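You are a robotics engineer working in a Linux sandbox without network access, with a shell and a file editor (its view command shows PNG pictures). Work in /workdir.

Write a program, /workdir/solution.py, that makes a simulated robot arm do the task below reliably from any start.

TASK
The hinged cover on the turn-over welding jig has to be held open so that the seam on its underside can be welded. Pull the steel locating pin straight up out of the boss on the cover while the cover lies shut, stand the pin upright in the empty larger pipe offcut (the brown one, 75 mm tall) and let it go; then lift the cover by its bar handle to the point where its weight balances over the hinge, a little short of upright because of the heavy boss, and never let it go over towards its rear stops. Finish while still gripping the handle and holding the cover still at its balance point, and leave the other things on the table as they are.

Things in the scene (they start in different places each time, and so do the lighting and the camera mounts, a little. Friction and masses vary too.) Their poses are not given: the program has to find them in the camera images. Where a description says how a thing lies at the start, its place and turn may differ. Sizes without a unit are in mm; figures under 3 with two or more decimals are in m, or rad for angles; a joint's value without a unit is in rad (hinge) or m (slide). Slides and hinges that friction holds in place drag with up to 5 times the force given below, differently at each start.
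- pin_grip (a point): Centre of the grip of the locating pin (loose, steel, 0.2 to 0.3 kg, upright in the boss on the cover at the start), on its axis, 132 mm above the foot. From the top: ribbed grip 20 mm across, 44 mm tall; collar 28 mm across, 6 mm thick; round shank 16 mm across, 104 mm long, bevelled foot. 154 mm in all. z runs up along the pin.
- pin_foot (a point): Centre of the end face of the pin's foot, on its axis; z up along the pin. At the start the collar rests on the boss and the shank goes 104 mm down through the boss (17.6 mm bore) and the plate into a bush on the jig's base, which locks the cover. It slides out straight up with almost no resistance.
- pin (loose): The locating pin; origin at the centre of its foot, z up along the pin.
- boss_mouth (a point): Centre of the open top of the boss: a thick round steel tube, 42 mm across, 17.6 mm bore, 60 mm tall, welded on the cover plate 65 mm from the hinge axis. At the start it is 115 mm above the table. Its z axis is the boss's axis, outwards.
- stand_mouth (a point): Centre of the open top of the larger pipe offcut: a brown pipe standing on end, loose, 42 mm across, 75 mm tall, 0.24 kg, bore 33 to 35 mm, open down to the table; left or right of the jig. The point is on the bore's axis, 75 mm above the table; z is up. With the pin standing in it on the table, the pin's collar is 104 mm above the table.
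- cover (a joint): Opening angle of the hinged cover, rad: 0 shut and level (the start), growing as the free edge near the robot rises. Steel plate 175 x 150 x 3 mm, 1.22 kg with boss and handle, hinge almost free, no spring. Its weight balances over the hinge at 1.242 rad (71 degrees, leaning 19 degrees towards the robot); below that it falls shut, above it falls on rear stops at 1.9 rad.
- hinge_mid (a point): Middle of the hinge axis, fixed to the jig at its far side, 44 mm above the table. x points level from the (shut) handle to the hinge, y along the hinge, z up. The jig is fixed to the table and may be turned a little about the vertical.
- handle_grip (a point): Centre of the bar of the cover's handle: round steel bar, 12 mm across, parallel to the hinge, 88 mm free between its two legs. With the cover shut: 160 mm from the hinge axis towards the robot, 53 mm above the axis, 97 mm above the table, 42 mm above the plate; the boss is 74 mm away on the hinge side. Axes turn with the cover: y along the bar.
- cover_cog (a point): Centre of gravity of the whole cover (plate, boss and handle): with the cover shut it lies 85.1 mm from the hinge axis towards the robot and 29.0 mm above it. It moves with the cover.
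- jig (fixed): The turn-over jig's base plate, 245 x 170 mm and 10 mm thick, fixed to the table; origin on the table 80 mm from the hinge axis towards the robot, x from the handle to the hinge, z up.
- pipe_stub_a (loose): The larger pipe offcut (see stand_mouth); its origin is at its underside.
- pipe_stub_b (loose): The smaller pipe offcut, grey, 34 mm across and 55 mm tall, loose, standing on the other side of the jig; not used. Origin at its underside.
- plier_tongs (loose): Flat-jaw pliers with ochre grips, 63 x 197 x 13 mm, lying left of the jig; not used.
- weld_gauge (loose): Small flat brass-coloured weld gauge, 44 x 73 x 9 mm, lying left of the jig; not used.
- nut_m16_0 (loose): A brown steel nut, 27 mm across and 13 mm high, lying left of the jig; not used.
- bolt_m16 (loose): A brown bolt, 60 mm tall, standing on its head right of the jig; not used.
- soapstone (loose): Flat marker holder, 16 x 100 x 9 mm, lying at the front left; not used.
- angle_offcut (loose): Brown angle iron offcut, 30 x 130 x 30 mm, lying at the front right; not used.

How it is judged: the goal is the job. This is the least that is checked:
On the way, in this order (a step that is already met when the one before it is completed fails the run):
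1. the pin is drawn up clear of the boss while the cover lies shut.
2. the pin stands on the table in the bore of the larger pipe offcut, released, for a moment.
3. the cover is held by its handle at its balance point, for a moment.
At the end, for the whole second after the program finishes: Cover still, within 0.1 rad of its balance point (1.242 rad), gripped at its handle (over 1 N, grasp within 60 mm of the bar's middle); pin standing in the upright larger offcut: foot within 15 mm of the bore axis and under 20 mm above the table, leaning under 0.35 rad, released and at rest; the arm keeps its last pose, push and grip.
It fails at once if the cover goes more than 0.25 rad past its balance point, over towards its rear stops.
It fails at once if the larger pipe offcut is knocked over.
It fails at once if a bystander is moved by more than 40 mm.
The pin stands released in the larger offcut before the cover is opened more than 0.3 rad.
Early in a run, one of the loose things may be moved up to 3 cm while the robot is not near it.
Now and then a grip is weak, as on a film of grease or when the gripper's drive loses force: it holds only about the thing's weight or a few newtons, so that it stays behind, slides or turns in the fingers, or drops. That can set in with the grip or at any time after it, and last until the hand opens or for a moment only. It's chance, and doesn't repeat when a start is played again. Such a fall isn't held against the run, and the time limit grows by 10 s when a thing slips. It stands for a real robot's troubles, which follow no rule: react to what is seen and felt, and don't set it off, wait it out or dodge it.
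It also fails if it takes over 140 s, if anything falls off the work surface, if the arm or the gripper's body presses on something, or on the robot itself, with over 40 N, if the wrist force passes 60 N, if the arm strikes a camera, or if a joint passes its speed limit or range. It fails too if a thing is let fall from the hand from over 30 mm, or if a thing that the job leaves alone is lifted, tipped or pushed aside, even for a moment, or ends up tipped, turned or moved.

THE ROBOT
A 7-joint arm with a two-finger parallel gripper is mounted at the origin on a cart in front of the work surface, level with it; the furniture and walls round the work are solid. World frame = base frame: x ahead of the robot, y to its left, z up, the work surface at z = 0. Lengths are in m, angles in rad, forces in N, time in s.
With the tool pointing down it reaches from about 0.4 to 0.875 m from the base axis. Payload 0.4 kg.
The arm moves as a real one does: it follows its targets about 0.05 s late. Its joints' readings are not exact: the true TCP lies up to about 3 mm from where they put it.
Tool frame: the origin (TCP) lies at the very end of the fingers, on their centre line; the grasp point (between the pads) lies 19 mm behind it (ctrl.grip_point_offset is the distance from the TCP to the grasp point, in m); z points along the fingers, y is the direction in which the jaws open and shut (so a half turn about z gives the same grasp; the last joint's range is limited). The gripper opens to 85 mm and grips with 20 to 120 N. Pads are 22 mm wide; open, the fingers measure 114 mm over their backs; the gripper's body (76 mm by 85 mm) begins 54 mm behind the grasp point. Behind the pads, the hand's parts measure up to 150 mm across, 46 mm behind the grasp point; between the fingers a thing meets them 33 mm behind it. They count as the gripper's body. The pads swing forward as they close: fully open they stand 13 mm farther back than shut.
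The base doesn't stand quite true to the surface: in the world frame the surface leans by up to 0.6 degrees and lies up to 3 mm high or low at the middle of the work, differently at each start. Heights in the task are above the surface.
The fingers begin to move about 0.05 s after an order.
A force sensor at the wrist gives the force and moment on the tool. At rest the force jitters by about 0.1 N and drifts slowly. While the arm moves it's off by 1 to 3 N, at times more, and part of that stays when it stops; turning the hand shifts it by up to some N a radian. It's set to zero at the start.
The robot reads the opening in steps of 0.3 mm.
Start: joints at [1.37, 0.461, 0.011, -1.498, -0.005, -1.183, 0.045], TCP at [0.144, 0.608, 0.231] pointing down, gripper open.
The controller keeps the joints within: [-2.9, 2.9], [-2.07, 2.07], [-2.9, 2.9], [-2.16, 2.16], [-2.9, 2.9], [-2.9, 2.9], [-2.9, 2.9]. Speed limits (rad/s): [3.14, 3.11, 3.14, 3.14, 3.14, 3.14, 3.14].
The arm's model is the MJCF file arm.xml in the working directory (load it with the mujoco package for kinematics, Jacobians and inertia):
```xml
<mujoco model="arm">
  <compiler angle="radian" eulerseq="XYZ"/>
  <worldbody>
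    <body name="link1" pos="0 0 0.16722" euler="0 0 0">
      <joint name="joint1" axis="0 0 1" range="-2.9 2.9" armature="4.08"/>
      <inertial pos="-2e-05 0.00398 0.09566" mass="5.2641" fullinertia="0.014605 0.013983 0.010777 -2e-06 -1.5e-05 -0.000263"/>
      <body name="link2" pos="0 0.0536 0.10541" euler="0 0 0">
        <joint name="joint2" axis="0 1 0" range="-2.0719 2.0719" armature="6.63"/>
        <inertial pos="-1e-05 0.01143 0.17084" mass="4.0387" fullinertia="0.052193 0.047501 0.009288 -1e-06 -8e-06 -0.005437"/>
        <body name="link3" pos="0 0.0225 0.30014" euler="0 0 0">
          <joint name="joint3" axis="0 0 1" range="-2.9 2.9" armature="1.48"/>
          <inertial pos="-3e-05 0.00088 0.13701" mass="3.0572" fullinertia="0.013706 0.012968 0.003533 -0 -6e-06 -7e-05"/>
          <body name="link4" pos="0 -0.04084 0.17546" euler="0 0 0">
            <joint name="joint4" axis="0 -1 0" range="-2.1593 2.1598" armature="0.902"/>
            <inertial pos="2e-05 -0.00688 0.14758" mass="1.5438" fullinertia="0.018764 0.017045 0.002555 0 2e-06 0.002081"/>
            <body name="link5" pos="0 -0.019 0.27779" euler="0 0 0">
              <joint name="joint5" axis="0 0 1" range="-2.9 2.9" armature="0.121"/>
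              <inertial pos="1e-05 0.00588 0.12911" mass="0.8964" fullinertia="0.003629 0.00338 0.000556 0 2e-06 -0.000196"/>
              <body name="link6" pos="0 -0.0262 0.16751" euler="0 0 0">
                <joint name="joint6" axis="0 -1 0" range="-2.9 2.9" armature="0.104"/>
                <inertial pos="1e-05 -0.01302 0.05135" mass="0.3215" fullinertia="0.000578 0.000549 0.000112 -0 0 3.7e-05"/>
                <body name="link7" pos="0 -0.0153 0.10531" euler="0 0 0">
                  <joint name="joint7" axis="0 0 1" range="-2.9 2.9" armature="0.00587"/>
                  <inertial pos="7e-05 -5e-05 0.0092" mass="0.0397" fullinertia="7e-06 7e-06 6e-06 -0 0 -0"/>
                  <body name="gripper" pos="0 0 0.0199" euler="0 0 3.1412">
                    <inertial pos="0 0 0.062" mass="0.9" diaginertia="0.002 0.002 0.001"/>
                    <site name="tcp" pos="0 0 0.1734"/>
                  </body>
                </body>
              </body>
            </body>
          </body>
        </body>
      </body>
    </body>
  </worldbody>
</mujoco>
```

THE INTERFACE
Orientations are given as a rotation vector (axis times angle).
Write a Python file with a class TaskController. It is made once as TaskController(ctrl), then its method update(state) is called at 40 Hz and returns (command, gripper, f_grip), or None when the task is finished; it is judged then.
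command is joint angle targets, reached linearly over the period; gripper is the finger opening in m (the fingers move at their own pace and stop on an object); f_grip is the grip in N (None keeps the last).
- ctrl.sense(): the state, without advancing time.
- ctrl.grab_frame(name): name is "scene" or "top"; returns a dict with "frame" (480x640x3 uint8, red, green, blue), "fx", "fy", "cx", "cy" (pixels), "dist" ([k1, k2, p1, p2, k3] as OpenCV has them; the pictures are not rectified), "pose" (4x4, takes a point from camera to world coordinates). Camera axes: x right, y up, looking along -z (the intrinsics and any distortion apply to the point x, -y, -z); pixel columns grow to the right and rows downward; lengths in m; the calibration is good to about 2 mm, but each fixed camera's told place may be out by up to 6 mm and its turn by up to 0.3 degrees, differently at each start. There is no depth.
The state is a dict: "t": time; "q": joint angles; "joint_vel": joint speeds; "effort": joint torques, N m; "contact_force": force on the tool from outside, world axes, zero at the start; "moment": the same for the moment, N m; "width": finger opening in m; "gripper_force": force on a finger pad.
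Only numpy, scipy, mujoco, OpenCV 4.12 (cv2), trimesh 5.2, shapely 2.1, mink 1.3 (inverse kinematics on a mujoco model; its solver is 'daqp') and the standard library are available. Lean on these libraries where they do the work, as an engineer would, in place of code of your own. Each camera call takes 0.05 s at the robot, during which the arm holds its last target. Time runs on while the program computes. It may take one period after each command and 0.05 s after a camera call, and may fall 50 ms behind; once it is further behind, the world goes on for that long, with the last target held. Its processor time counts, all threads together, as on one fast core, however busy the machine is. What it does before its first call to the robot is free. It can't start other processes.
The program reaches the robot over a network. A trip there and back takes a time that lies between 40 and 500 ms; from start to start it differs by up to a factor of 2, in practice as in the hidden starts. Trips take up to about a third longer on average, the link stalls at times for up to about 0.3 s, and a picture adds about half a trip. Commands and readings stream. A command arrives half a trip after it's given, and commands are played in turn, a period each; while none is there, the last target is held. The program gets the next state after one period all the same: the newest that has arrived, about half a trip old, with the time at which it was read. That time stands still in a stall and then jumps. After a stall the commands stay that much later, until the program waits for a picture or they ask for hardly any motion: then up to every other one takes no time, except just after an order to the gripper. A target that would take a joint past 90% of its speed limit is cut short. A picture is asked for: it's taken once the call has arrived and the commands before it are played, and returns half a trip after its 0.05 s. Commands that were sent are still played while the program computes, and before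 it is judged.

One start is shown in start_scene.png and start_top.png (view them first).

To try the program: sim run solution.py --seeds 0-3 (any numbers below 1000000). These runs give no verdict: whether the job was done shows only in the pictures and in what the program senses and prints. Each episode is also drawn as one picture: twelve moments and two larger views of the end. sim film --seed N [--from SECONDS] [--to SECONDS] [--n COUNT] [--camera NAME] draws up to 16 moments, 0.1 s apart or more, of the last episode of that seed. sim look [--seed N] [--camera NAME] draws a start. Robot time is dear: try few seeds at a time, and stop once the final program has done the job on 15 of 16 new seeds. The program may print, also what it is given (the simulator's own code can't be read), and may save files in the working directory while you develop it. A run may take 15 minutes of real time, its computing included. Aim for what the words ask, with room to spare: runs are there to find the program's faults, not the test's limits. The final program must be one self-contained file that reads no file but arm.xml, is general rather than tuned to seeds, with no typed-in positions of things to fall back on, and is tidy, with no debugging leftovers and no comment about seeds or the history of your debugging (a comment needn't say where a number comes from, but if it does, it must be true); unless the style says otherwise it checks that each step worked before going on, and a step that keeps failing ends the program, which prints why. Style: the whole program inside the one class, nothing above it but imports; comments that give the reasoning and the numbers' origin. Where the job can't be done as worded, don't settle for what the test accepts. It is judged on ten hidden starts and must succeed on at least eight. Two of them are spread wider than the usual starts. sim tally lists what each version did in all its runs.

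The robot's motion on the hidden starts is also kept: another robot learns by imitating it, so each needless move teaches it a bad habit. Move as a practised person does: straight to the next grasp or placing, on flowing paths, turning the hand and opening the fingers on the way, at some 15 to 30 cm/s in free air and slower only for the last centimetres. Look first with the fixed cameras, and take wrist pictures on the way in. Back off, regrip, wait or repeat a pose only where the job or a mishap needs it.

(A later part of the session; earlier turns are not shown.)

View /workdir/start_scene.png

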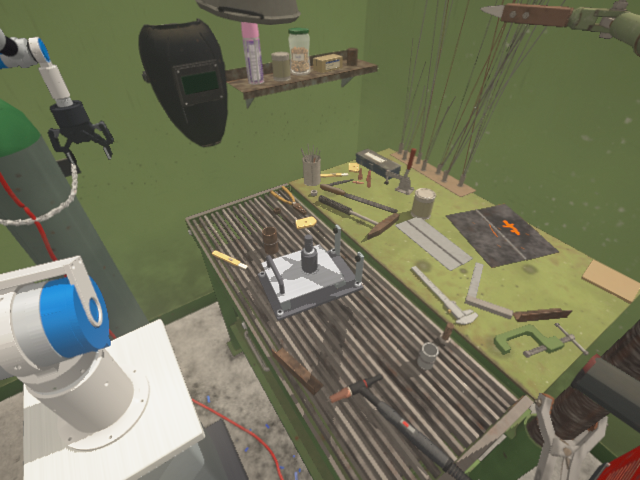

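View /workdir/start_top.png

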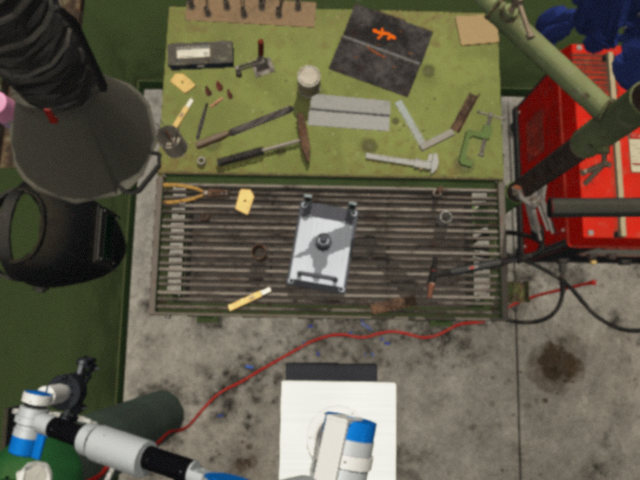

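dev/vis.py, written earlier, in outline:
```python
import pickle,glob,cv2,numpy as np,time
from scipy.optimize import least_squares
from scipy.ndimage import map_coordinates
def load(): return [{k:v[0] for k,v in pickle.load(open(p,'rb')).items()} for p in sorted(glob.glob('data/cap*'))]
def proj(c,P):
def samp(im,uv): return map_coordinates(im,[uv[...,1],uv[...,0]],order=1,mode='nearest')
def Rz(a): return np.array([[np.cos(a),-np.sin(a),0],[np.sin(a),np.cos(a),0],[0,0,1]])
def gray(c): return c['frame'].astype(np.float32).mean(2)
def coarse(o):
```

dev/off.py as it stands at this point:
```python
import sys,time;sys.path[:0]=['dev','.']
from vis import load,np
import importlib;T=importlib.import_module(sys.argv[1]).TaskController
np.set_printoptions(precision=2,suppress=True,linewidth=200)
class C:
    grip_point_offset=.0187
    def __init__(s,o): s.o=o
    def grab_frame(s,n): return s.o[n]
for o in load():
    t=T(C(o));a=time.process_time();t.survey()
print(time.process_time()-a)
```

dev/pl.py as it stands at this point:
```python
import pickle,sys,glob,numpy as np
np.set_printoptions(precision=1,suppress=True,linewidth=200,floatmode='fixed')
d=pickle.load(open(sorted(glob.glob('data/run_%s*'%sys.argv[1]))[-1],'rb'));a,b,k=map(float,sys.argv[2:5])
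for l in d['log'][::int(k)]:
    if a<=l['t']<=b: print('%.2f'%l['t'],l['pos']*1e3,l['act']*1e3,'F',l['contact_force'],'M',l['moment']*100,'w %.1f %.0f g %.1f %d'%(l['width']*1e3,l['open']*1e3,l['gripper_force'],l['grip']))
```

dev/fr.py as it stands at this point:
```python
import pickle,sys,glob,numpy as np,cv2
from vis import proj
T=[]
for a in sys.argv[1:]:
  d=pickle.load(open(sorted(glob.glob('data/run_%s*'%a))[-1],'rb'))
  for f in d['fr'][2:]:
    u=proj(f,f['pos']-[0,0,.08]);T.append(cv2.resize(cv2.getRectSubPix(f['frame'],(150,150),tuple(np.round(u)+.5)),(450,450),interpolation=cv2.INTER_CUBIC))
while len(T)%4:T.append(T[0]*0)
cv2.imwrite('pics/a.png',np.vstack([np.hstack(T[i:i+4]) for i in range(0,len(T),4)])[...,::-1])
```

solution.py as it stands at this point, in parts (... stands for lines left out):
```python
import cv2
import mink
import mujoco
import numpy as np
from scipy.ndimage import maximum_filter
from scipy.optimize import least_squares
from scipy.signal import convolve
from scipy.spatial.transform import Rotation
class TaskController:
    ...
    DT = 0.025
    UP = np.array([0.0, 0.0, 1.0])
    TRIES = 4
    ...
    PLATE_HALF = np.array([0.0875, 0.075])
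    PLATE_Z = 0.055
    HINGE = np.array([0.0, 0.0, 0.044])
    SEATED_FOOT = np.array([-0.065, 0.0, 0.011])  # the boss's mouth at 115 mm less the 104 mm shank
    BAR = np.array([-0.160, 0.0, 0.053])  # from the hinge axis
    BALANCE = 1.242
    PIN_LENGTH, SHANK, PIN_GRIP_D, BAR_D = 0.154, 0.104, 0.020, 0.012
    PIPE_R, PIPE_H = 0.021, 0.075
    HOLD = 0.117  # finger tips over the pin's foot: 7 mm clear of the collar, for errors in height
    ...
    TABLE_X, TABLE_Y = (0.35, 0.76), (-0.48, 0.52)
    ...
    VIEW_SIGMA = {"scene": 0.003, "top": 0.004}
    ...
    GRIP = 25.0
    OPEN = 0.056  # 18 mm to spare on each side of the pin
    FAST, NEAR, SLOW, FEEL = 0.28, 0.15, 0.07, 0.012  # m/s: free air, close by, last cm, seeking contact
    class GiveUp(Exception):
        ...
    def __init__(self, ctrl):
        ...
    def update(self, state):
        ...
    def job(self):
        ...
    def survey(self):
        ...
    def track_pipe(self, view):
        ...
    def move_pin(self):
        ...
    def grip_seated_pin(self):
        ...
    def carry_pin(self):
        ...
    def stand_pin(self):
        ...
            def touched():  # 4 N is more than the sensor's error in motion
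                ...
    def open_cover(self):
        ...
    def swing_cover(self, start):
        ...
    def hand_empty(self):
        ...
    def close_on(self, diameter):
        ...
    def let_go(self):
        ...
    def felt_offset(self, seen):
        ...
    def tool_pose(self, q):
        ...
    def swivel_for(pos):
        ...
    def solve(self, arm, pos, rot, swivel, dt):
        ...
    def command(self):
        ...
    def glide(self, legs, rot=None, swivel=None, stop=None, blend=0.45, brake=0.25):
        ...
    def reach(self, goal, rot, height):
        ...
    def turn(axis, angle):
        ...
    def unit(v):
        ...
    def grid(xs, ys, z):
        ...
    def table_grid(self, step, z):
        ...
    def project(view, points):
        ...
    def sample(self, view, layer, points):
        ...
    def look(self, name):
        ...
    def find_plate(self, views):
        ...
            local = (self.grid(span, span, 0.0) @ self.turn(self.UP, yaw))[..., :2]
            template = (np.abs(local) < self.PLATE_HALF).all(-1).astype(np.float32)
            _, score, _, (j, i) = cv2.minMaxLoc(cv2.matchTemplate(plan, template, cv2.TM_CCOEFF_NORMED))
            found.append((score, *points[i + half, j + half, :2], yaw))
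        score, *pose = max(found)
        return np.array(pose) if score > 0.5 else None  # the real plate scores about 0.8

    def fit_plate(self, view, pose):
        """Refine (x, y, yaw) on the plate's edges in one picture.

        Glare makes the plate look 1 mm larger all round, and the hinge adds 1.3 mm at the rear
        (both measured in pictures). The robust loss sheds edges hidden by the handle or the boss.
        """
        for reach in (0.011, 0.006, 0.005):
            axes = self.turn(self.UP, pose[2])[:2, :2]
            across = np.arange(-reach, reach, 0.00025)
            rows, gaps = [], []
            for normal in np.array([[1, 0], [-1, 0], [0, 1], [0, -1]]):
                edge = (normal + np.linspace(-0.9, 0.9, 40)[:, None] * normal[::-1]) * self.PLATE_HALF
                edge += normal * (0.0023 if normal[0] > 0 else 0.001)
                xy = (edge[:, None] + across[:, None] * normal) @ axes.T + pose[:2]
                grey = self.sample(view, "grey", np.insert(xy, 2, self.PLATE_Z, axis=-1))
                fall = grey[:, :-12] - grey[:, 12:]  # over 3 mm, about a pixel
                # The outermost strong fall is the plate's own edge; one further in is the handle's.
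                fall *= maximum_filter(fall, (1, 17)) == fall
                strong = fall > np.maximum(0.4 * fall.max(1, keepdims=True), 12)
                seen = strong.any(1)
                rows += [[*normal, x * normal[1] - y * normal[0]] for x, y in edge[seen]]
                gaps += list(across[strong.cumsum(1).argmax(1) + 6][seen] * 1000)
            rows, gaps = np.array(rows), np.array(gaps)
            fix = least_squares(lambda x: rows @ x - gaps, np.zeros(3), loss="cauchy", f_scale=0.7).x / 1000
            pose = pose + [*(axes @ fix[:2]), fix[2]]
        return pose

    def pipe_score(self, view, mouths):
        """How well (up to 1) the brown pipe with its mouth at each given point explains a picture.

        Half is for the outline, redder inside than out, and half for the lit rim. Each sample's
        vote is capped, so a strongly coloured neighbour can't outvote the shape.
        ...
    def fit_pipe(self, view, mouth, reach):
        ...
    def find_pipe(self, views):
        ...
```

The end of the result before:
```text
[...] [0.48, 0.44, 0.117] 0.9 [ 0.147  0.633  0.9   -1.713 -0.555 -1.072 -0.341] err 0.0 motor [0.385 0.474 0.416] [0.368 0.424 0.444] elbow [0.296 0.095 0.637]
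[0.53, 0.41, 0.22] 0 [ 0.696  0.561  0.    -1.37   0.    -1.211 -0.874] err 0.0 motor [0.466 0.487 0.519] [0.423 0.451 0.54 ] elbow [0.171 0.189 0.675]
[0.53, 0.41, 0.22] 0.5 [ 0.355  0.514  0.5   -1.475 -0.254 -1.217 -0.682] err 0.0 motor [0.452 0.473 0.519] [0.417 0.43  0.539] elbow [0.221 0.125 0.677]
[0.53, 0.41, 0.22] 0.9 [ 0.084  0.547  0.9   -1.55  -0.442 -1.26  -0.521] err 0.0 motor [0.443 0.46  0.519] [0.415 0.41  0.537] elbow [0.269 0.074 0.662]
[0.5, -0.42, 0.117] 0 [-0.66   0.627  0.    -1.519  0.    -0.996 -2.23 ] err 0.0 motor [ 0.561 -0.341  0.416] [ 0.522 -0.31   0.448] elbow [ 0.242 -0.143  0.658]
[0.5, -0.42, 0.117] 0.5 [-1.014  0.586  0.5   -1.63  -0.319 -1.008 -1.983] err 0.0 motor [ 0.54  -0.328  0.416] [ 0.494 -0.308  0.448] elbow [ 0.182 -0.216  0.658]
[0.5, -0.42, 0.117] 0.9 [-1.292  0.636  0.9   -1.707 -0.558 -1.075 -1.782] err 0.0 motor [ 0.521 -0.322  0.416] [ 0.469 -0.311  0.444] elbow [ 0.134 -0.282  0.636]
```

```bash
cd /workdir; cat > dev/c4.py <<'E'
import sys;sys.path[:0]=['dev','.']
from vis import load,np,cv2
from solution import TaskController as T
class C:
    def __init__(s,o): s.o=o
    def grab_frame(s,n): return s.o[n]
L=[]
for i in (9,0,14):
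  t=T(C(load()[i]));t.survey();r=[]
  for v in t.first.values():
    W=lambda P:t.project(v,t.jig+np.array(P)@t.jig_axes.T)
    c=np.round(W([-.09,0,.07])).astype(int)-50
    im=cv2.resize(v['frame'][c[1]:c[1]+100,c[0]:c[0]+100],None,fx=6,fy=6,interpolation=cv2.INTER_CUBIC)
    a=np.linspace(0,6.28,20)
    for P in([[0,.075,.055],[0,-.075,.055],[-.175,-.075,.055],[-.175,.075,.055]],[[-.16,.04,.097],[-.16,-.04,.097]],np.c_[-.065+.01*np.cos(a),.01*np.sin(a),.165+0*a]):
        cv2.polylines(im,[((W(P)-c+.5)*6).astype(np.int32)],True,(255,0,0))
    r.append(im)
  L.append(np.vstack(r))
cv2.imwrite('pics/a.png',np.hstack(L)[...,::-1])
E
python dev/c4.py
```

View /workdir/pics/a.png

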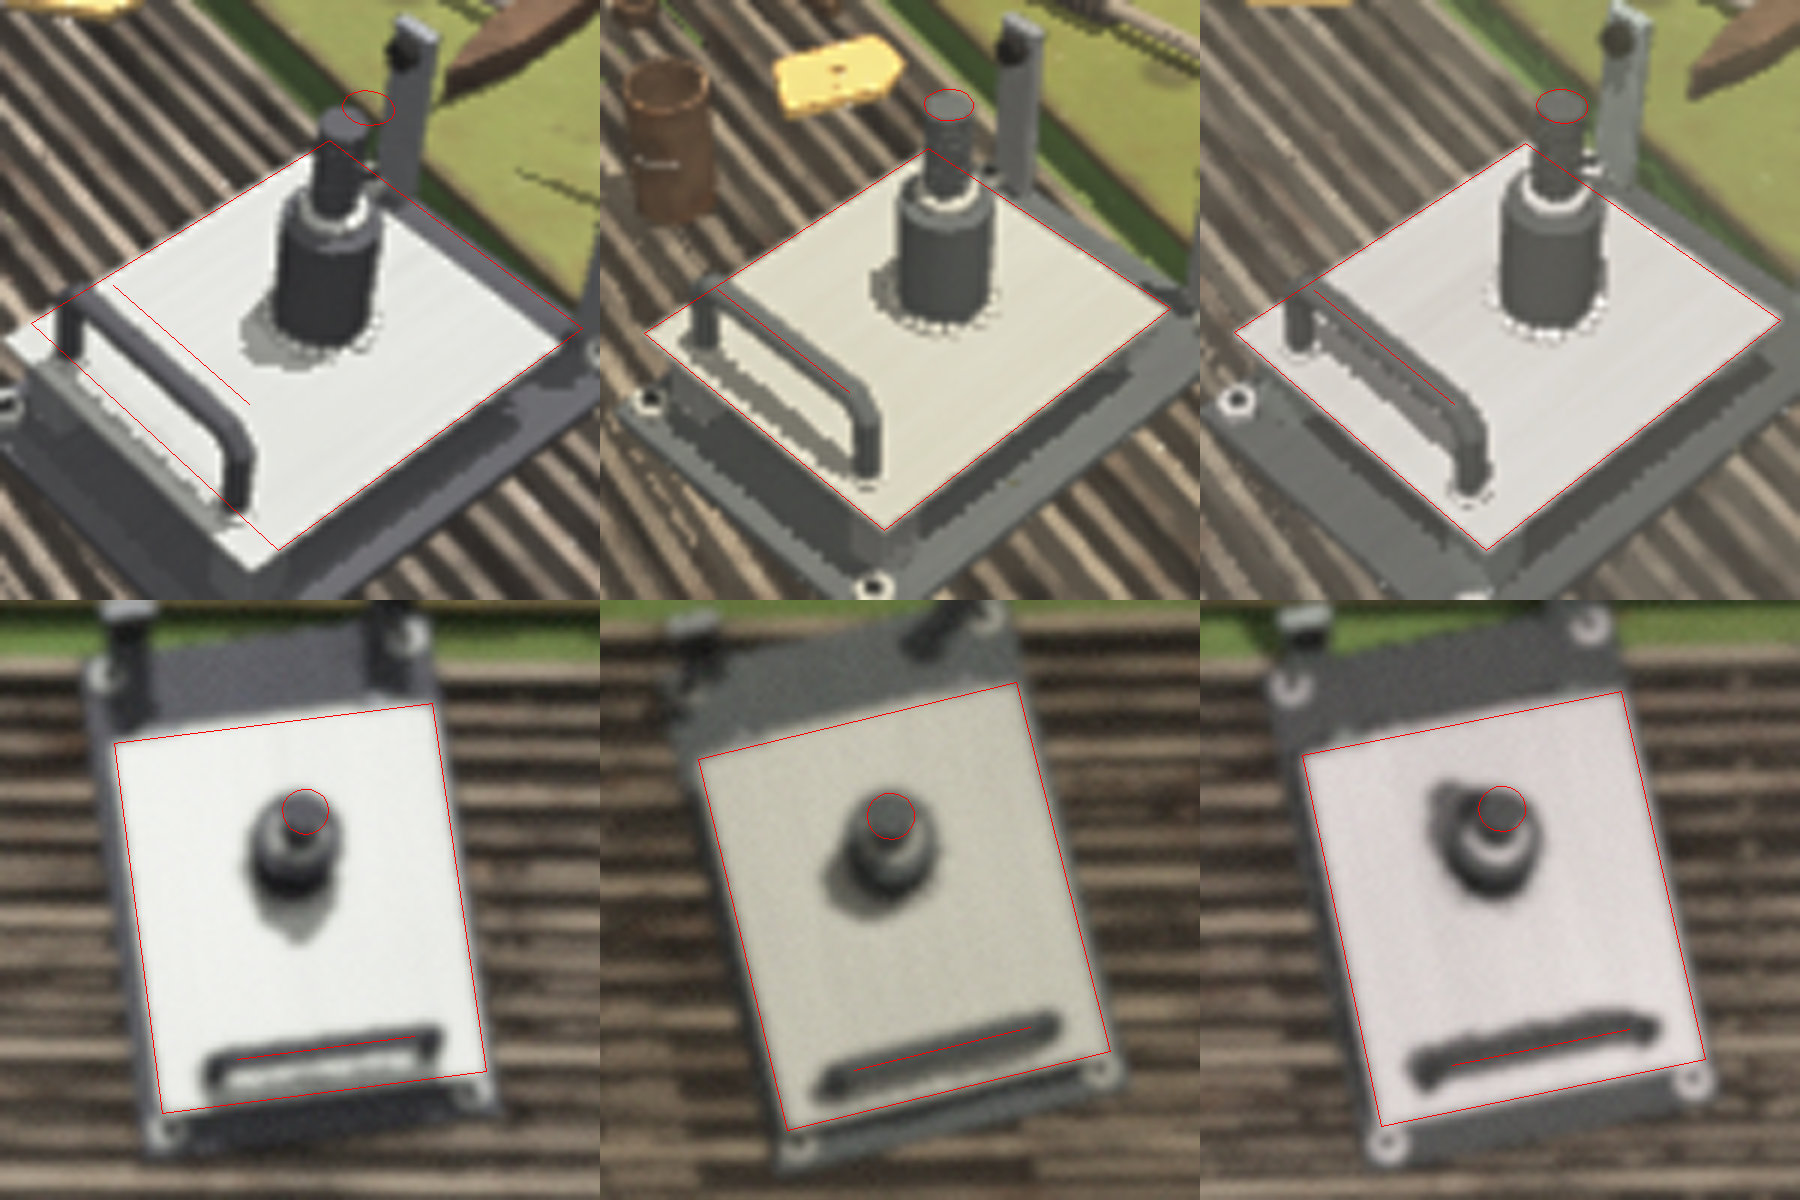

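```bash
cd /workdir; cat > dev/ed.py <<'E'
class Ed:
    def __enter__(s): s.t=open('solution.py').read();return s
    def __exit__(s,e,*a):
        if e is None: open('solution.py','w').write(s.t);open('dev/t.py','w').write(s.t+open('dev/wrap.py').read())
    def r(s,a,b): assert s.t.count(a)==1,(s.t.count(a),a);s.t=s.t.replace(a,b)
    def f(s,name,new):
        import re
        i=s.t.index('    def %s('%name);m=re.search(r'\n    (def |@|# ----)',s.t[i+5:]);j=i+5+m.start() if m else len(s.t)
        s.t=s.t[:i]+new+s.t[j:]
E
cat > dev/e1.py <<'E'
from ed import Ed
with Ed() as e:
    e.f('fit_plate','''    def fit_plate(self, view, pose):
        """Refine (x, y, yaw) on the plate's edges in one picture.

        Glare makes the plate look 1 mm larger all round, and the hinge adds 1.3 mm at the rear
        (both measured in pictures). Of the front edge only the ends are used: the handle and its
        shadow make false edges along the rest.
        """
        whole, end = np.linspace(-0.9, 0.9, 40), np.linspace(0.8, 0.95, 8)
        for reach, loss in ((0.02, "soft_l1"), (0.007, "cauchy"), (0.005, "cauchy")):
            axes = self.turn(self.UP, pose[2])[:2, :2]
            across = np.arange(-reach, reach, 0.00025)
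            rows, gaps = [], []
            for normal in np.array([[1, 0], [-1, 0], [0, 1], [0, -1]]):
                along = np.r_[-end, end] if normal[0] < 0 else whole
                edge = (normal + along[:, None] * normal[::-1]) * self.PLATE_HALF
                edge += normal * (0.0023 if normal[0] > 0 else 0.001)
                xy = (edge[:, None] + across[:, None] * normal) @ axes.T + pose[:2]
                grey = self.sample(view, "grey", np.insert(xy, 2, self.PLATE_Z, axis=-1))
                fall = grey[:, :-12] - grey[:, 12:]  # over 3 mm, about a pixel
                seen = fall.max(1) > 12
                rows += [[*normal, x * normal[1] - y * normal[0]] for x, y in edge[seen]]
                gaps += list(across[fall.argmax(1) + 6][seen] * 1000)
            rows, gaps = np.array(rows), np.array(gaps)
            fix = least_squares(lambda x: rows @ x - gaps, np.zeros(3), loss=loss, f_scale=0.7).x / 1000
            pose = pose + [*(axes @ fix[:2]), fix[2]]
        return pose
''')
E
python dev/e1.py; python dev/off.py t; sim run dev/t.py --seeds 7-10
```

```text
jig [645.19  73.17   0.  ] 0.218 cam [ 2.47 -6.67  0.  ] mouth [534.98 234.19  75.02] bias [1. 0. 0.]
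jig [654.1  -46.11   0.  ] -0.248 cam [-1.71  1.94  0.  ] mouth [ 549.85 -329.03   73.45] bias [ 0.5 -1.5  0. ]
jig [635.12 -38.4    0.  ] -0.204 cam [-6.82  0.79  0.  ] mouth [ 610.66 -362.47   75.23] bias [0.  0.5 0. ]
jig [660.07  27.44   0.  ] -0.105 cam [ 0.35 -0.27  0.  ] mouth [ 633.84 -293.45   75.45] bias [ 2.  -1.5  0. ]
jig [616.36 -90.88   0.  ] 0.042 cam [-1.88  2.91  0.  ] mouth [ 580.32 -287.6    75.86] bias [1.  0.5 0. ]
jig [662.68 -12.49   0.  ] -0.209 cam [2.75 1.61 0.  ] mouth [501.01 250.44  75.71] bias [-1.   0.5  0. ]
jig [653.24 -21.55   0.  ] -0.062 cam [1.2  5.13 0.  ] mouth [ 613.77 -311.25   74.4 ] bias [ 0. -1.  0.]
jig [652.45  37.38   0.  ] -0.137 cam [-4.61 -0.    0.  ] mouth [534.05 408.62  76.97] bias [2.5 1.5 0. ]
jig [594.99 136.42   0.  ] 0.144 cam [1.97 0.35 0.  ] mouth [ 578.16 -401.63   77.11] bias [2.  0.5 0. ]
jig [664.72 -11.37   0.  ] 0.135 cam [-7.23  1.51  0.  ] mouth [ 571.42 -232.18   75.53] bias [ 1.5 -0.5  0. ]
jig [621.12 -21.51   0.  ] -0.231 cam [ 0.01 -1.83  0.  ] mouth [498.03 320.    73.64] bias [ 0.5 -1.5  0. ]
jig [670.   -44.28   0.  ] -0.179 cam [2.24 1.47 0.  ] mouth [570.81 323.87  77.86] bias [1.  2.5 0. ]
jig [665.11  34.38   0.  ] -0.122 cam [-5.18  0.    0.  ] mouth [535.44 415.91  75.71] bias [1.  0.5 0. ]
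jig [636.28  41.6    0.  ] -0.158 cam [-1.12 -3.92  0.  ] mouth [498.7  269.58  73.74] bias [ 0. -1.  0.]
jig [659.91   4.16   0.  ] 0.183 cam [-0.05 -0.55  0.  ] mouth [544.26 284.5   75.51] bias [1.  0.5 0. ]
jig [652.4   17.63   0.  ] -0.228 cam [-0.7  -5.77  0.  ] mouth [601.72 256.6   75.86] bias [1.5 0.  0. ]
0.0986294799999996
seed 7: ran (20.58 s, 0.05 s of it while the program computed)
  peaks (forces smoothed over 0.04 s; joint_speed as a share of its limit): {'wrist_N': 26.04, 'joint_speed': 0.22}
  printed:
    id 6730005568
    jig [652.5  37.4   0. ] -0.137 cam [-4.6 -0.   0. ] mouth [534.1 408.6  77. ] bias [2.5 1.5 0. ]
    4.8 track True [-14.5  -8.    0. ] 0.52
    5.6 felt [ 0.2 -0.   0. ] F [-0.3 -0.   3.9] w 19.3 g 27
    8.4 track True [-0.5 -1.   0. ] 0.39
    11.4 letgo dz 0.3 [-1.2 -1.1  7.1]
    15.8 felt [ 0.9 -0.1  0. ] F [ 0.3 -1.6  3.7] w 11.2 g 34
    Done: the pin stands in the pipe and the cover is held at its balance point.
    Fmax/s [0, 1, 1, 1, 2, 4, 8, 3, 4, 2, 3, 27, 25, 1, 1, 10, 16, 15, 10]
    end angle 1.249 [-3.3 -7.2  5. ] w 11.2 g 28.6
seed 8: ran (23.49 s)
  peaks (forces smoothed over 0.04 s; joint_speed as a share of its limit): {'wrist_N': 33.78, 'joint_speed': 0.23}
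  printed:
    id 6729934259
    jig [595.  136.4   0. ] 0.144 cam [2.  0.3 0. ] mouth [ 578.2 -401.6   77.1] bias [2.  0.5 0. ]
    4.8 track True [15.5  3.   0. ] 0.83
    5.9 felt [-1.  -0.1 -0. ] F [-2.9 -0.3  6.6] w 19.3 g 27
    9.3 track True [-0.5 -0.5  0. ] 0.56
    13.3 letgo dz -1.5 [-2.4  2.  17.2]
    18.6 felt [-1.9 -0.3 -0. ] F [-2.5 -1.4  9.4] w 11.2 g 32
    Done: the pin stands in the pipe and the cover is held at its balance point.
    Fmax/s [0, 0, 4, 1, 1, 7, 7, 5, 3, 3, 2, 3, 4, 34, 15, 1, 1, 2, 11, 20, 20, 18]
    end angle 1.225 [-1.  -9.6  7.7] w 11.2 g 31.2
seed 9: ran (20.78 s)
  peaks (forces smoothed over 0.04 s; joint_speed as a share of its limit): {'wrist_N': 33.97, 'joint_speed': 0.23}
  printed:
    id 6729970734
    jig [664.7 -11.4   0. ] 0.135 cam [-7.2  1.5  0. ] mouth [ 571.4 -232.2   75.5] bias [ 1.5 -0.5  0. ]
    5.2 track True [18.5  7.5  0. ] 0.88
    6.1 felt [-0.1 -0.  -0. ] F [-0.  -0.5  3.3] w 19.3 g 27
    8.4 track True [-0.5 -0.5  0. ] 0.81
    12.0 letgo dz 0.3 [-3.1  1.  17.8]
    15.9 felt [-1.4 -0.2 -0. ] F [-3.4 -0.4  9.6] w 11.2 g 32
    Done: the pin stands in the pipe and the cover is held at its balance point.
    Fmax/s [0, 0, 2, 1, 2, 1, 4, 8, 2, 2, 2, 18, 34, 2, 1, 12, 16, 22, 10]
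    end angle 1.257 [-2.   1.5  8.1] w 11.2 g 28.0
seed 10: ran (20.82 s, 0.05 s of it while the program computed)
  peaks (forces smoothed over 0.04 s; joint_speed as a share of its limit): {'wrist_N': 26.76, 'joint_speed': 0.19}
  printed:
    id 6730023760
    jig [670.  -44.3   0. ] -0.179 cam [2.2 1.5 0. ] mouth [570.8 323.9  77.9] bias [1.  2.5 0. ]
    4.8 track True [  6.5 -21.    0. ] 0.47
    6.0 felt [-0.3  0.  -0. ] F [-1.  -0.7  3.8] w 19.3 g 27
    8.7 track True [-0.5 -0.5  0. ] 0.47
    12.0 letgo dz -1.3 [-3.4 -0.5 17.9]
    16.1 felt [-1.5  0.3 -0. ] F [-3.2 -0.6  9.4] w 11.2 g 32
    Done: the pin stands in the pipe and the cover is held at its balance point.
    Fmax/s [0, 1, 1, 1, 2, 4, 7, 5, 3, 2, 2, 16, 27, 2, 1, 16, 21, 21, 20, 10]
    end angle 1.222 [-3.8 -8.1  4.5] w 11.2 g 29.2
seed 7 drawn, picture: /workdir/pics/film_21_7.png
seed 8 drawn, picture: /workdir/pics/film_21_8.png
seed 9 drawn, picture: /workdir/pics/film_21_9.png
seed 10 drawn, picture: /workdir/pics/film_21_10.png
4 run
```

```bash
cd /workdir; python dev/pl.py 6729970734 8.2 14 3;  python dev/pl.py 6729970734 15 20 6; python dev/fr.py 6730005568 6729934259 6729970734 6730023760
```

View /workdir/pics/a.png

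View /workdir/pics/film_21_8.png

```text
8.22 [ 589.9 -224.1  222.7] [597.2 -75.9 266.2] F [ 1.3 -0.2 -1.3] M [-0.7  0.7  0.3] w 19.3 0 g 26.1 25
8.34 [ 589.9 -224.7  222.5] [ 595.9 -110.8  260.3] F [ 0.6 -0.1 -1.9] M [-0.4  0.1 -0.6] w 19.3 0 g 26.1 25
8.38 [ 589.9 -224.7  222.5] [ 595.1 -122.1  257.0] F [ 0.3 -0.3 -2.0] M [ 0.1 -0.5 -0.5] w 19.3 0 g 26.1 25
9.28 [ 589.9 -224.7  222.5] [ 589.7 -224.8  223.1] F [-0.1 -0.0 -2.1] M [ 0.2  1.0 -0.3] w 19.3 0 g 26.1 25
9.36 [ 589.8 -224.7  222.1] [ 589.7 -224.8  222.8] F [-0.1  0.0 -2.2] M [-0.3  0.1 -0.4] w 19.3 0 g 26.1 25
9.43 [ 589.8 -224.8  220.5] [ 589.7 -224.8  222.7] F [-0.3 -0.1 -1.9] M [ 0.7  0.4 -0.5] w 19.3 0 g 26.1 25
9.49 [ 589.7 -224.9  217.3] [ 589.7 -224.8  222.6] F [-0.2  0.2 -2.0] M [-0.3 -0.3  0.6] w 19.3 0 g 26.1 25
9.55 [ 589.5 -225.0  212.8] [ 589.7 -224.8  222.6] F [ 0.1  0.1 -2.1] M [-0.5  0.8 -0.3] w 19.3 0 g 26.1 25
9.68 [ 589.4 -225.1  207.7] [ 589.7 -224.8  222.6] F [-0.1  0.2 -1.8] M [ 1.4 -0.2  0.4] w 19.3 0 g 26.1 25
9.74 [ 589.4 -225.2  202.4] [ 589.7 -224.9  222.6] F [ 0.2  0.1 -1.9] M [ 0.0  0.8 -0.8] w 19.3 0 g 26.1 25
9.81 [ 589.4 -225.2  197.2] [ 589.7 -224.9  222.6] F [ 0.1 -0.0 -1.9] M [ 0.5 -0.3 -0.0] w 19.3 0 g 26.1 25
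9.92 [ 589.4 -225.2  191.8] [ 589.7 -224.9  222.5] F [-0.3 -0.2 -2.0] M [0.9 1.4 0.4] w 19.3 0 g 26.1 25
9.98 [ 589.4 -225.2  185.8] [ 590.0 -225.0  222.4] F [-0.3  0.2 -1.9] M [0.3 2.4 0.0] w 19.3 0 g 26.1 25
10.02 [ 589.4 -225.2  179.0] [ 590.4 -225.0  222.2] F [-0.2 -0.1 -2.1] M [0.3 1.7 0.4] w 19.3 0 g 26.1 25
10.09 [ 589.4 -225.2  171.3] [ 591.7 -225.2  221.2] F [-0.4 -0.2 -1.5] M [ 1.1 -0.2 -0.8] w 19.3 0 g 26.1 25
10.18 [ 589.4 -225.2  163.2] [ 592.3 -225.4  217.5] F [-0.0 -0.0 -1.5] M [-1.2 -0.7  0.3] w 19.3 0 g 26.1 25
10.28 [ 589.4 -225.2  154.9] [ 591.1 -225.0  209.7] F [ 0.0 -0.3 -1.9] M [ 1.2  1.2 -0.2] w 19.3 0 g 26.1 25
10.35 [ 589.4 -225.2  146.7] [ 590.4 -224.8  203.5] F [-0.2 -0.4 -2.3] M [1.4 0.1 0.7] w 19.3 0 g 26.1 25
10.38 [ 589.4 -225.2  138.6] [ 590.2 -224.7  201.0] F [ 0.1  0.2 -2.1] M [ 1.7  0.9 -0.3] w 19.3 0 g 26.1 25
10.46 [ 589.4 -225.2  131.4] [ 590.0 -224.6  195.4] F [ 0.0  0.0 -2.0] M [ 0.8 -0.1  0.3] w 19.3 0 g 26.1 25
10.58 [ 589.4 -225.2  126.1] [ 590.0 -224.6  185.9] F [-0.2 -0.1 -1.9] M [ 0.7  0.2 -0.1] w 19.3 0 g 26.1 25
10.66 [ 589.4 -225.2  123.1] [ 589.9 -224.7  179.2] F [ 0.2 -0.2 -2.4] M [ 1.4 -1.3 -1.2] w 19.3 0 g 26.1 25
10.74 [ 589.4 -225.2  121.6] [ 589.7 -224.9  170.6] F [ 0.2 -0.3 -1.9] M [ 0.4  0.6 -0.5] w 19.3 0 g 26.1 25
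10.82 [ 589.4 -225.2  120.7] [ 589.5 -225.1  162.2] F [ 0.2  0.1 -2.2] M [ 0.7  1.0 -0.6] w 19.3 0 g 26.1 25
10.89 [ 589.4 -225.2  119.8] [ 589.4 -225.1  153.7] F [ 0.3 -0.4 -1.7] M [-0.4  1.4 -0.4] w 19.3 0 g 26.1 25
10.97 [ 589.4 -225.2  118.9] [ 589.3 -225.2  145.4] F [-0.0 -0.2 -1.5] M [ 0.2  1.2 -1.2] w 19.3 0 g 26.1 25
11.03 [ 589.4 -225.2  118.0] [ 589.3 -225.2  139.1] F [-0.3  0.1 -2.3] M [ 0.1 -0.8  0.0] w 19.3 0 g 26.1 25
11.10 [ 589.4 -225.2  117.1] [ 588.9 -225.0  132.0] F [-0.4  0.5 -1.8] M [ 1.8  4.1 -1.2] w 19.3 0 g 26.1 25
11.18 [ 589.4 -225.2  116.2] [ 589.1 -225.1  126.9] F [ 0.2 -0.1 -1.8] M [-0.9 -0.7 -0.3] w 19.3 0 g 26.1 25
11.25 [ 589.4 -225.2  115.3] [ 589.1 -225.1  123.1] F [ 0.2 -0.2 -2.6] M [0.6 0.9 0.3] w 19.3 0 g 26.1 25
11.32 [ 589.4 -225.2  114.4] [ 589.1 -225.1  121.3] F [-0.0 -0.2 -2.3] M [0.7 0.9 0.3] w 19.3 0 g 26.1 25
11.39 [ 589.4 -225.2  113.5] [ 589.3 -225.2  120.7] F [ 0.2 -0.4 -2.1] M [ 0.7 -0.4  0.1] w 19.3 0 g 26.1 25
11.47 [ 589.4 -225.2  112.6] [ 589.6 -225.3  120.4] F [-0.0 -0.1 -1.7] M [-0.2  0.2  0.4] w 19.3 0 g 26.1 25
11.54 [ 589.4 -225.2  111.7] [ 589.6 -225.3  119.7] F [ 0.0 -0.3 -1.6] M [ 0.8 -0.2  0.5] w 19.3 0 g 26.1 25
11.64 [ 589.4 -225.2  110.8] [ 589.5 -225.3  118.4] F [-0.4 -0.2 -2.1] M [-0.4  0.1 -0.0] w 19.3 0 g 26.1 25
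11.71 [ 589.4 -225.2  110.3] [ 589.6 -225.4  117.9] F [-0.9  0.2  7.6] M [ 7.8 16.1 -0.0] w 19.3 0 g 27.0 25
11.78 [ 589.4 -225.2  111.4] [ 589.8 -225.5  117.9] F [-1.6  0.3  8.0] M [14.7 38.1 -0.8] w 19.3 0 g 27.2 25
11.83 [ 589.4 -225.2  116.3] [ 589.9 -225.6  117.8] F [-1.9  0.6  9.1] M [17.0 55.9 -1.5] w 19.3 0 g 27.3 25
11.91 [ 589.4 -225.2  117.8] [ 590.1 -225.8  117.8] F [-2.7  0.8 15.8] M [26.8 79.1 -1.0] w 19.3 0 g 28.2 25
12.02 [ 589.4 -225.2  117.8] [ 590.4 -226.1  117.7] F [-3.5  1.1 20.8] M [ 32.3 109.2  -1.5] w 19.3 56 g 29.0 25
12.08 [ 589.4 -225.2  117.8] [ 590.6 -226.2  117.7] F [-4.5  1.1 24.1] M [ 34.0 128.5  -0.5] w 19.3 56 g 29.6 25
12.12 [ 589.4 -225.2  117.8] [ 590.7 -226.3  117.7] F [-4.5  1.6 25.8] M [ 34.7 135.6  -1.8] w 19.3 56 g 29.9 25
12.19 [ 589.4 -225.2  117.8] [ 591.0 -226.5  117.6] F [-5.0  1.3 29.9] M [ 37.3 155.4  -1.8] w 19.3 56 g 30.6 25
12.31 [ 589.4 -225.2  117.8] [ 591.4 -226.9  117.5] F [-5.2  1.2 33.6] M [ 30.5 163.5  -1.4] w 19.3 56 g 31.8 25
12.37 [ 589.4 -225.2  117.8] [ 591.4 -226.9  117.5] F [-5.2  1.2 32.7] M [ 31.3 164.9  -2.3] w 19.3 56 g 31.8 25
12.44 [ 589.4 -225.2  117.8] [ 590.7 -226.5  117.6] F [-2.3  1.6 21.1] M [46.9 65.2  0.5] w 19.3 56 g 28.8 25
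12.50 [ 589.4 -225.2  117.8] [ 590.6 -226.5  117.6] F [-1.6  1.5 20.5] M [46.4 50.8  0.3] w 19.3 56 g 28.7 25
12.57 [ 589.4 -225.2  117.8] [ 590.4 -226.3  117.7] F [-0.2  1.7 17.3] M [47.3 11.6  1.9] w 19.3 56 g 28.0 25
12.69 [ 589.4 -225.2  117.9] [ 589.6 -226.1  117.0] F [-0.6 -0.1 -0.6] M [ 1.3  5.9 -0.1] w 31.4 56 g 0.0 25
12.77 [ 589.4 -225.2  118.8] [ 589.7 -226.0  117.0] F [ 0.2 -0.6  0.2] M [-0.8 -1.2 -0.3] w 42.6 56 g 0.0 25
12.82 [ 589.4 -225.2  122.2] [ 589.6 -225.8  117.0] F [-0.2 -0.1  0.2] M [-0.2 -1.0  0.4] w 51.3 56 g 0.0 25
12.90 [ 589.4 -225.2  129.0] [ 589.5 -225.6  117.0] F [-0.2 -0.2  0.1] M [-0.4  0.3  0.1] w 55.9 56 g 0.0 25
12.97 [ 589.4 -225.2  138.7] [ 589.5 -225.5  116.9] F [-0.3 -0.2 -0.2] M [ 1.1 -0.9 -0.3] w 55.9 56 g 0.0 25
13.05 [ 589.4 -225.2  149.7] [ 589.4 -225.4  116.9] F [-0.3 -0.2 -0.0] M [ 0.4 -0.6 -0.1] w 55.9 56 g 0.0 25
13.12 [ 589.1 -224.5  160.4] [ 589.4 -225.3  116.9] F [ 0.0 -0.3  0.2] M [ 0.1 -0.6  0.2] w 55.9 56 g 0.0 25
13.19 [ 587.5 -220.9  168.8] [ 589.3 -225.3  116.9] F [-0.3 -0.5 -0.0] M [-0.4 -0.1  0.4] w 55.9 56 g 0.0 25
13.27 [ 583.7 -212.0  173.0] [ 589.3 -225.2  116.9] F [-0.2 -0.3 -0.1] M [ 0.3 -0.9  0.5] w 55.9 56 g 0.0 25
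13.35 [ 577.4 -197.6  172.8] [ 588.6 -225.0  116.9] F [-0.0 -0.4 -0.3] M [-1.1 -2.1  0.1] w 55.9 56 g 0.0 25
13.43 [ 569.7 -179.7  169.8] [ 586.9 -224.4  118.4] F [-0.3 -0.1 -0.6] M [ 0.1 -1.7  0.8] w 55.9 56 g 0.0 25
13.52 [ 561.5 -160.8  165.9] [ 585.6 -223.9  126.1] F [-0.0 -0.1  0.0] M [-0.1  1.7 -0.8] w 55.9 56 g 0.0 25
13.58 [ 553.3 -141.9  162.1] [ 586.5 -224.3  134.8] F [-0.3  0.4 -1.3] M [ 0.5 -0.3 -0.9] w 55.9 56 g 0.0 25
13.66 [ 545.1 -122.9  158.3] [ 587.6 -224.6  147.4] F [ 0.0 -0.2 -0.6] M [ 0.6 -0.7  0.5] w 55.9 56 g 0.0 25
13.72 [ 536.9 -104.0  154.4] [ 588.4 -224.9  158.7] F [ 0.4 -0.2  0.2] M [-0.3 -2.5  1.1] w 55.9 56 g 0.0 25
13.80 [528.7 -85.0 150.6] [ 587.4 -224.2  168.7] F [-1.0 -0.6 -0.5] M [-4.9  8.1 -0.2] w 55.9 56 g 0.0 25
13.89 [520.7 -66.6 146.6] [ 584.7 -215.7  175.9] F [ 0.2 -1.8  1.3] M [-8.4 -2.5 -0.5] w 55.9 56 g 0.0 25
13.97 [513.8 -50.6 141.5] [ 578.0 -200.6  175.1] F [ 0.8 -1.1  0.6] M [-3.9 -2.2  0.5] w 55.9 56 g 0.0 25
15.08 [506.1 -32.9  75.0] [506.9 -33.1  85.0] F [-0.2  0.5 -0.9] M [ 0.2  0.4 -0.1] w 55.9 0 g 0.0 25
15.22 [506.1 -32.9  75.0] [506.3 -33.1  77.0] F [-0.4 -0.2 -0.3] M [-0.4 -0.3 -1.2] w 55.9 0 g 0.0 25
15.34 [506.1 -32.9  75.0] [506.2 -33.1  75.1] F [-0.1 -0.2 -0.5] M [ 1.0 -0.9  0.2] w 55.9 0 g 0.0 25
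15.53 [506.1 -32.9  75.0] [506.3 -33.1  75.1] F [-0.0 -0.0 -0.2] M [-0.4  0.7  0.0] w 47.7 0 g 0.0 25
15.68 [506.1 -32.9  75.0] [506.2 -33.1  75.1] F [ 0.0 -0.0 -0.4] M [ 0.3 -0.2  0.3] w 25.4 0 g 0.0 25
15.82 [506.1 -32.9  75.0] [505.8 -33.2  75.1] F [-3.0 -0.5 10.1] M [-10.9  43.7  13.3] w 11.2 0 g 32.0 25
15.97 [505.9 -32.9  75.9] [505.8 -33.2  75.1] F [-3.6 -0.6  9.8] M [-4.2 59.4 14.3] w 11.2 0 g 31.9 25
16.13 [506.8 -32.8  80.5] [505.8 -33.2  75.1] F [-3.4 -0.3  9.7] M [-4.5 60.1 13.3] w 11.2 0 g 31.9 25
16.19 [509.6 -32.4  88.7] [505.8 -33.2  75.1] F [-3.3 -0.3  9.8] M [-4.8 59.6 12.8] w 11.2 0 g 31.9 25
16.38 [514.7 -31.7  99.9] [505.8 -33.2  75.1] F [-3.4 -0.4  9.8] M [-5.3 60.6 13.4] w 11.2 0 g 31.9 25
16.55 [522.0 -30.7 113.4] [505.8 -33.2  75.1] F [-1.8 -0.8  8.6] M [-9.0 30.4 13.5] w 11.2 0 g 31.8 25
16.71 [532.0 -29.4 127.9] [505.9 -33.2  75.8] F [  8.9  -2.1 -10.3] M [ -34.2 -153.7   13.0] w 11.2 0 g 30.0 25
16.79 [544.6 -27.7 142.4] [506.9 -33.0  79.1] F [  9.0  -2.3 -10.8] M [ -32.4 -147.4   12.1] w 11.2 0 g 29.9 25
17.04 [559.5 -25.7 156.0] [513.6 -31.9  95.8] F [  7.4  -3.0 -13.5] M [ -42.9 -112.3   15.2] w 11.2 0 g 29.3 25
17.18 [576.1 -23.4 167.8] [519.6 -31.1 107.6] F [  6.4  -2.6 -13.0] M [-46.9 -85.9  15.0] w 11.2 0 g 29.0 25
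17.30 [593.6 -21.0 177.1] [525.5 -30.2 117.6] F [  4.3  -4.2 -13.4] M [-55.9 -54.2  16.0] w 11.2 0 g 28.7 25
17.49 [610.8 -18.7 183.6] [537.8 -28.4 134.3] F [-0.6 -3.5 -7.5] M [-53.9  33.7  15.8] w 11.2 0 g 28.9 25
17.64 [626.8 -16.5 187.7] [553.6 -26.3 151.0] F [  3.3  -1.1 -12.9] M [-10.4 -31.7  13.2] w 11.2 0 g 27.6 25
17.78 [640.4 -14.7 189.5] [572.3 -23.6 166.3] F [  8.7  -1.9 -20.9] M [ -24.3 -128.1   12.0] w 11.2 0 g 26.2 25
17.92 [651.1 -13.2 189.9] [585.6 -21.7 174.8] F [  2.9  -2.3 -16.2] M [-32.4 -42.2  13.1] w 11.2 0 g 26.3 25
18.08 [658.3 -12.2 189.9] [604.0 -19.1 183.9] F [-1.2 -1.8 -8.3] M [-22.9  37.5  12.2] w 11.2 0 g 26.7 25
18.21 [661.6 -11.8 189.7] [618.0 -17.2 189.1] F [-2.9 -1.1 -3.9] M [-14.1  65.8  12.2] w 11.2 0 g 26.8 25
18.37 [661.8 -11.8 189.7] [634.4 -14.9 193.4] F [-4.3 -0.1  3.5] M [ 5.2 96.2 11.1] w 11.2 0 g 27.1 25
18.54 [661.8 -11.8 189.7] [650.4 -12.7 195.2] F [-3.4  1.1  8.0] M [22.3 80.4 11.8] w 11.2 0 g 27.7 25
18.67 [661.8 -11.8 189.7] [657.7 -11.7 195.4] F [-2.5  1.1  7.6] M [24.3 68.6 11.7] w 11.2 0 g 27.9 25
18.83 [661.8 -11.8 189.7] [663.2 -10.9 195.3] F [-2.1  1.4  8.4] M [26.4 60.4 12.5] w 11.2 0 g 28.0 25
18.94 [661.8 -11.8 189.7] [664.1 -10.8 195.3] F [-2.0  1.5  8.1] M [25.1 56.8 11.7] w 11.2 0 g 28.0 25
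```

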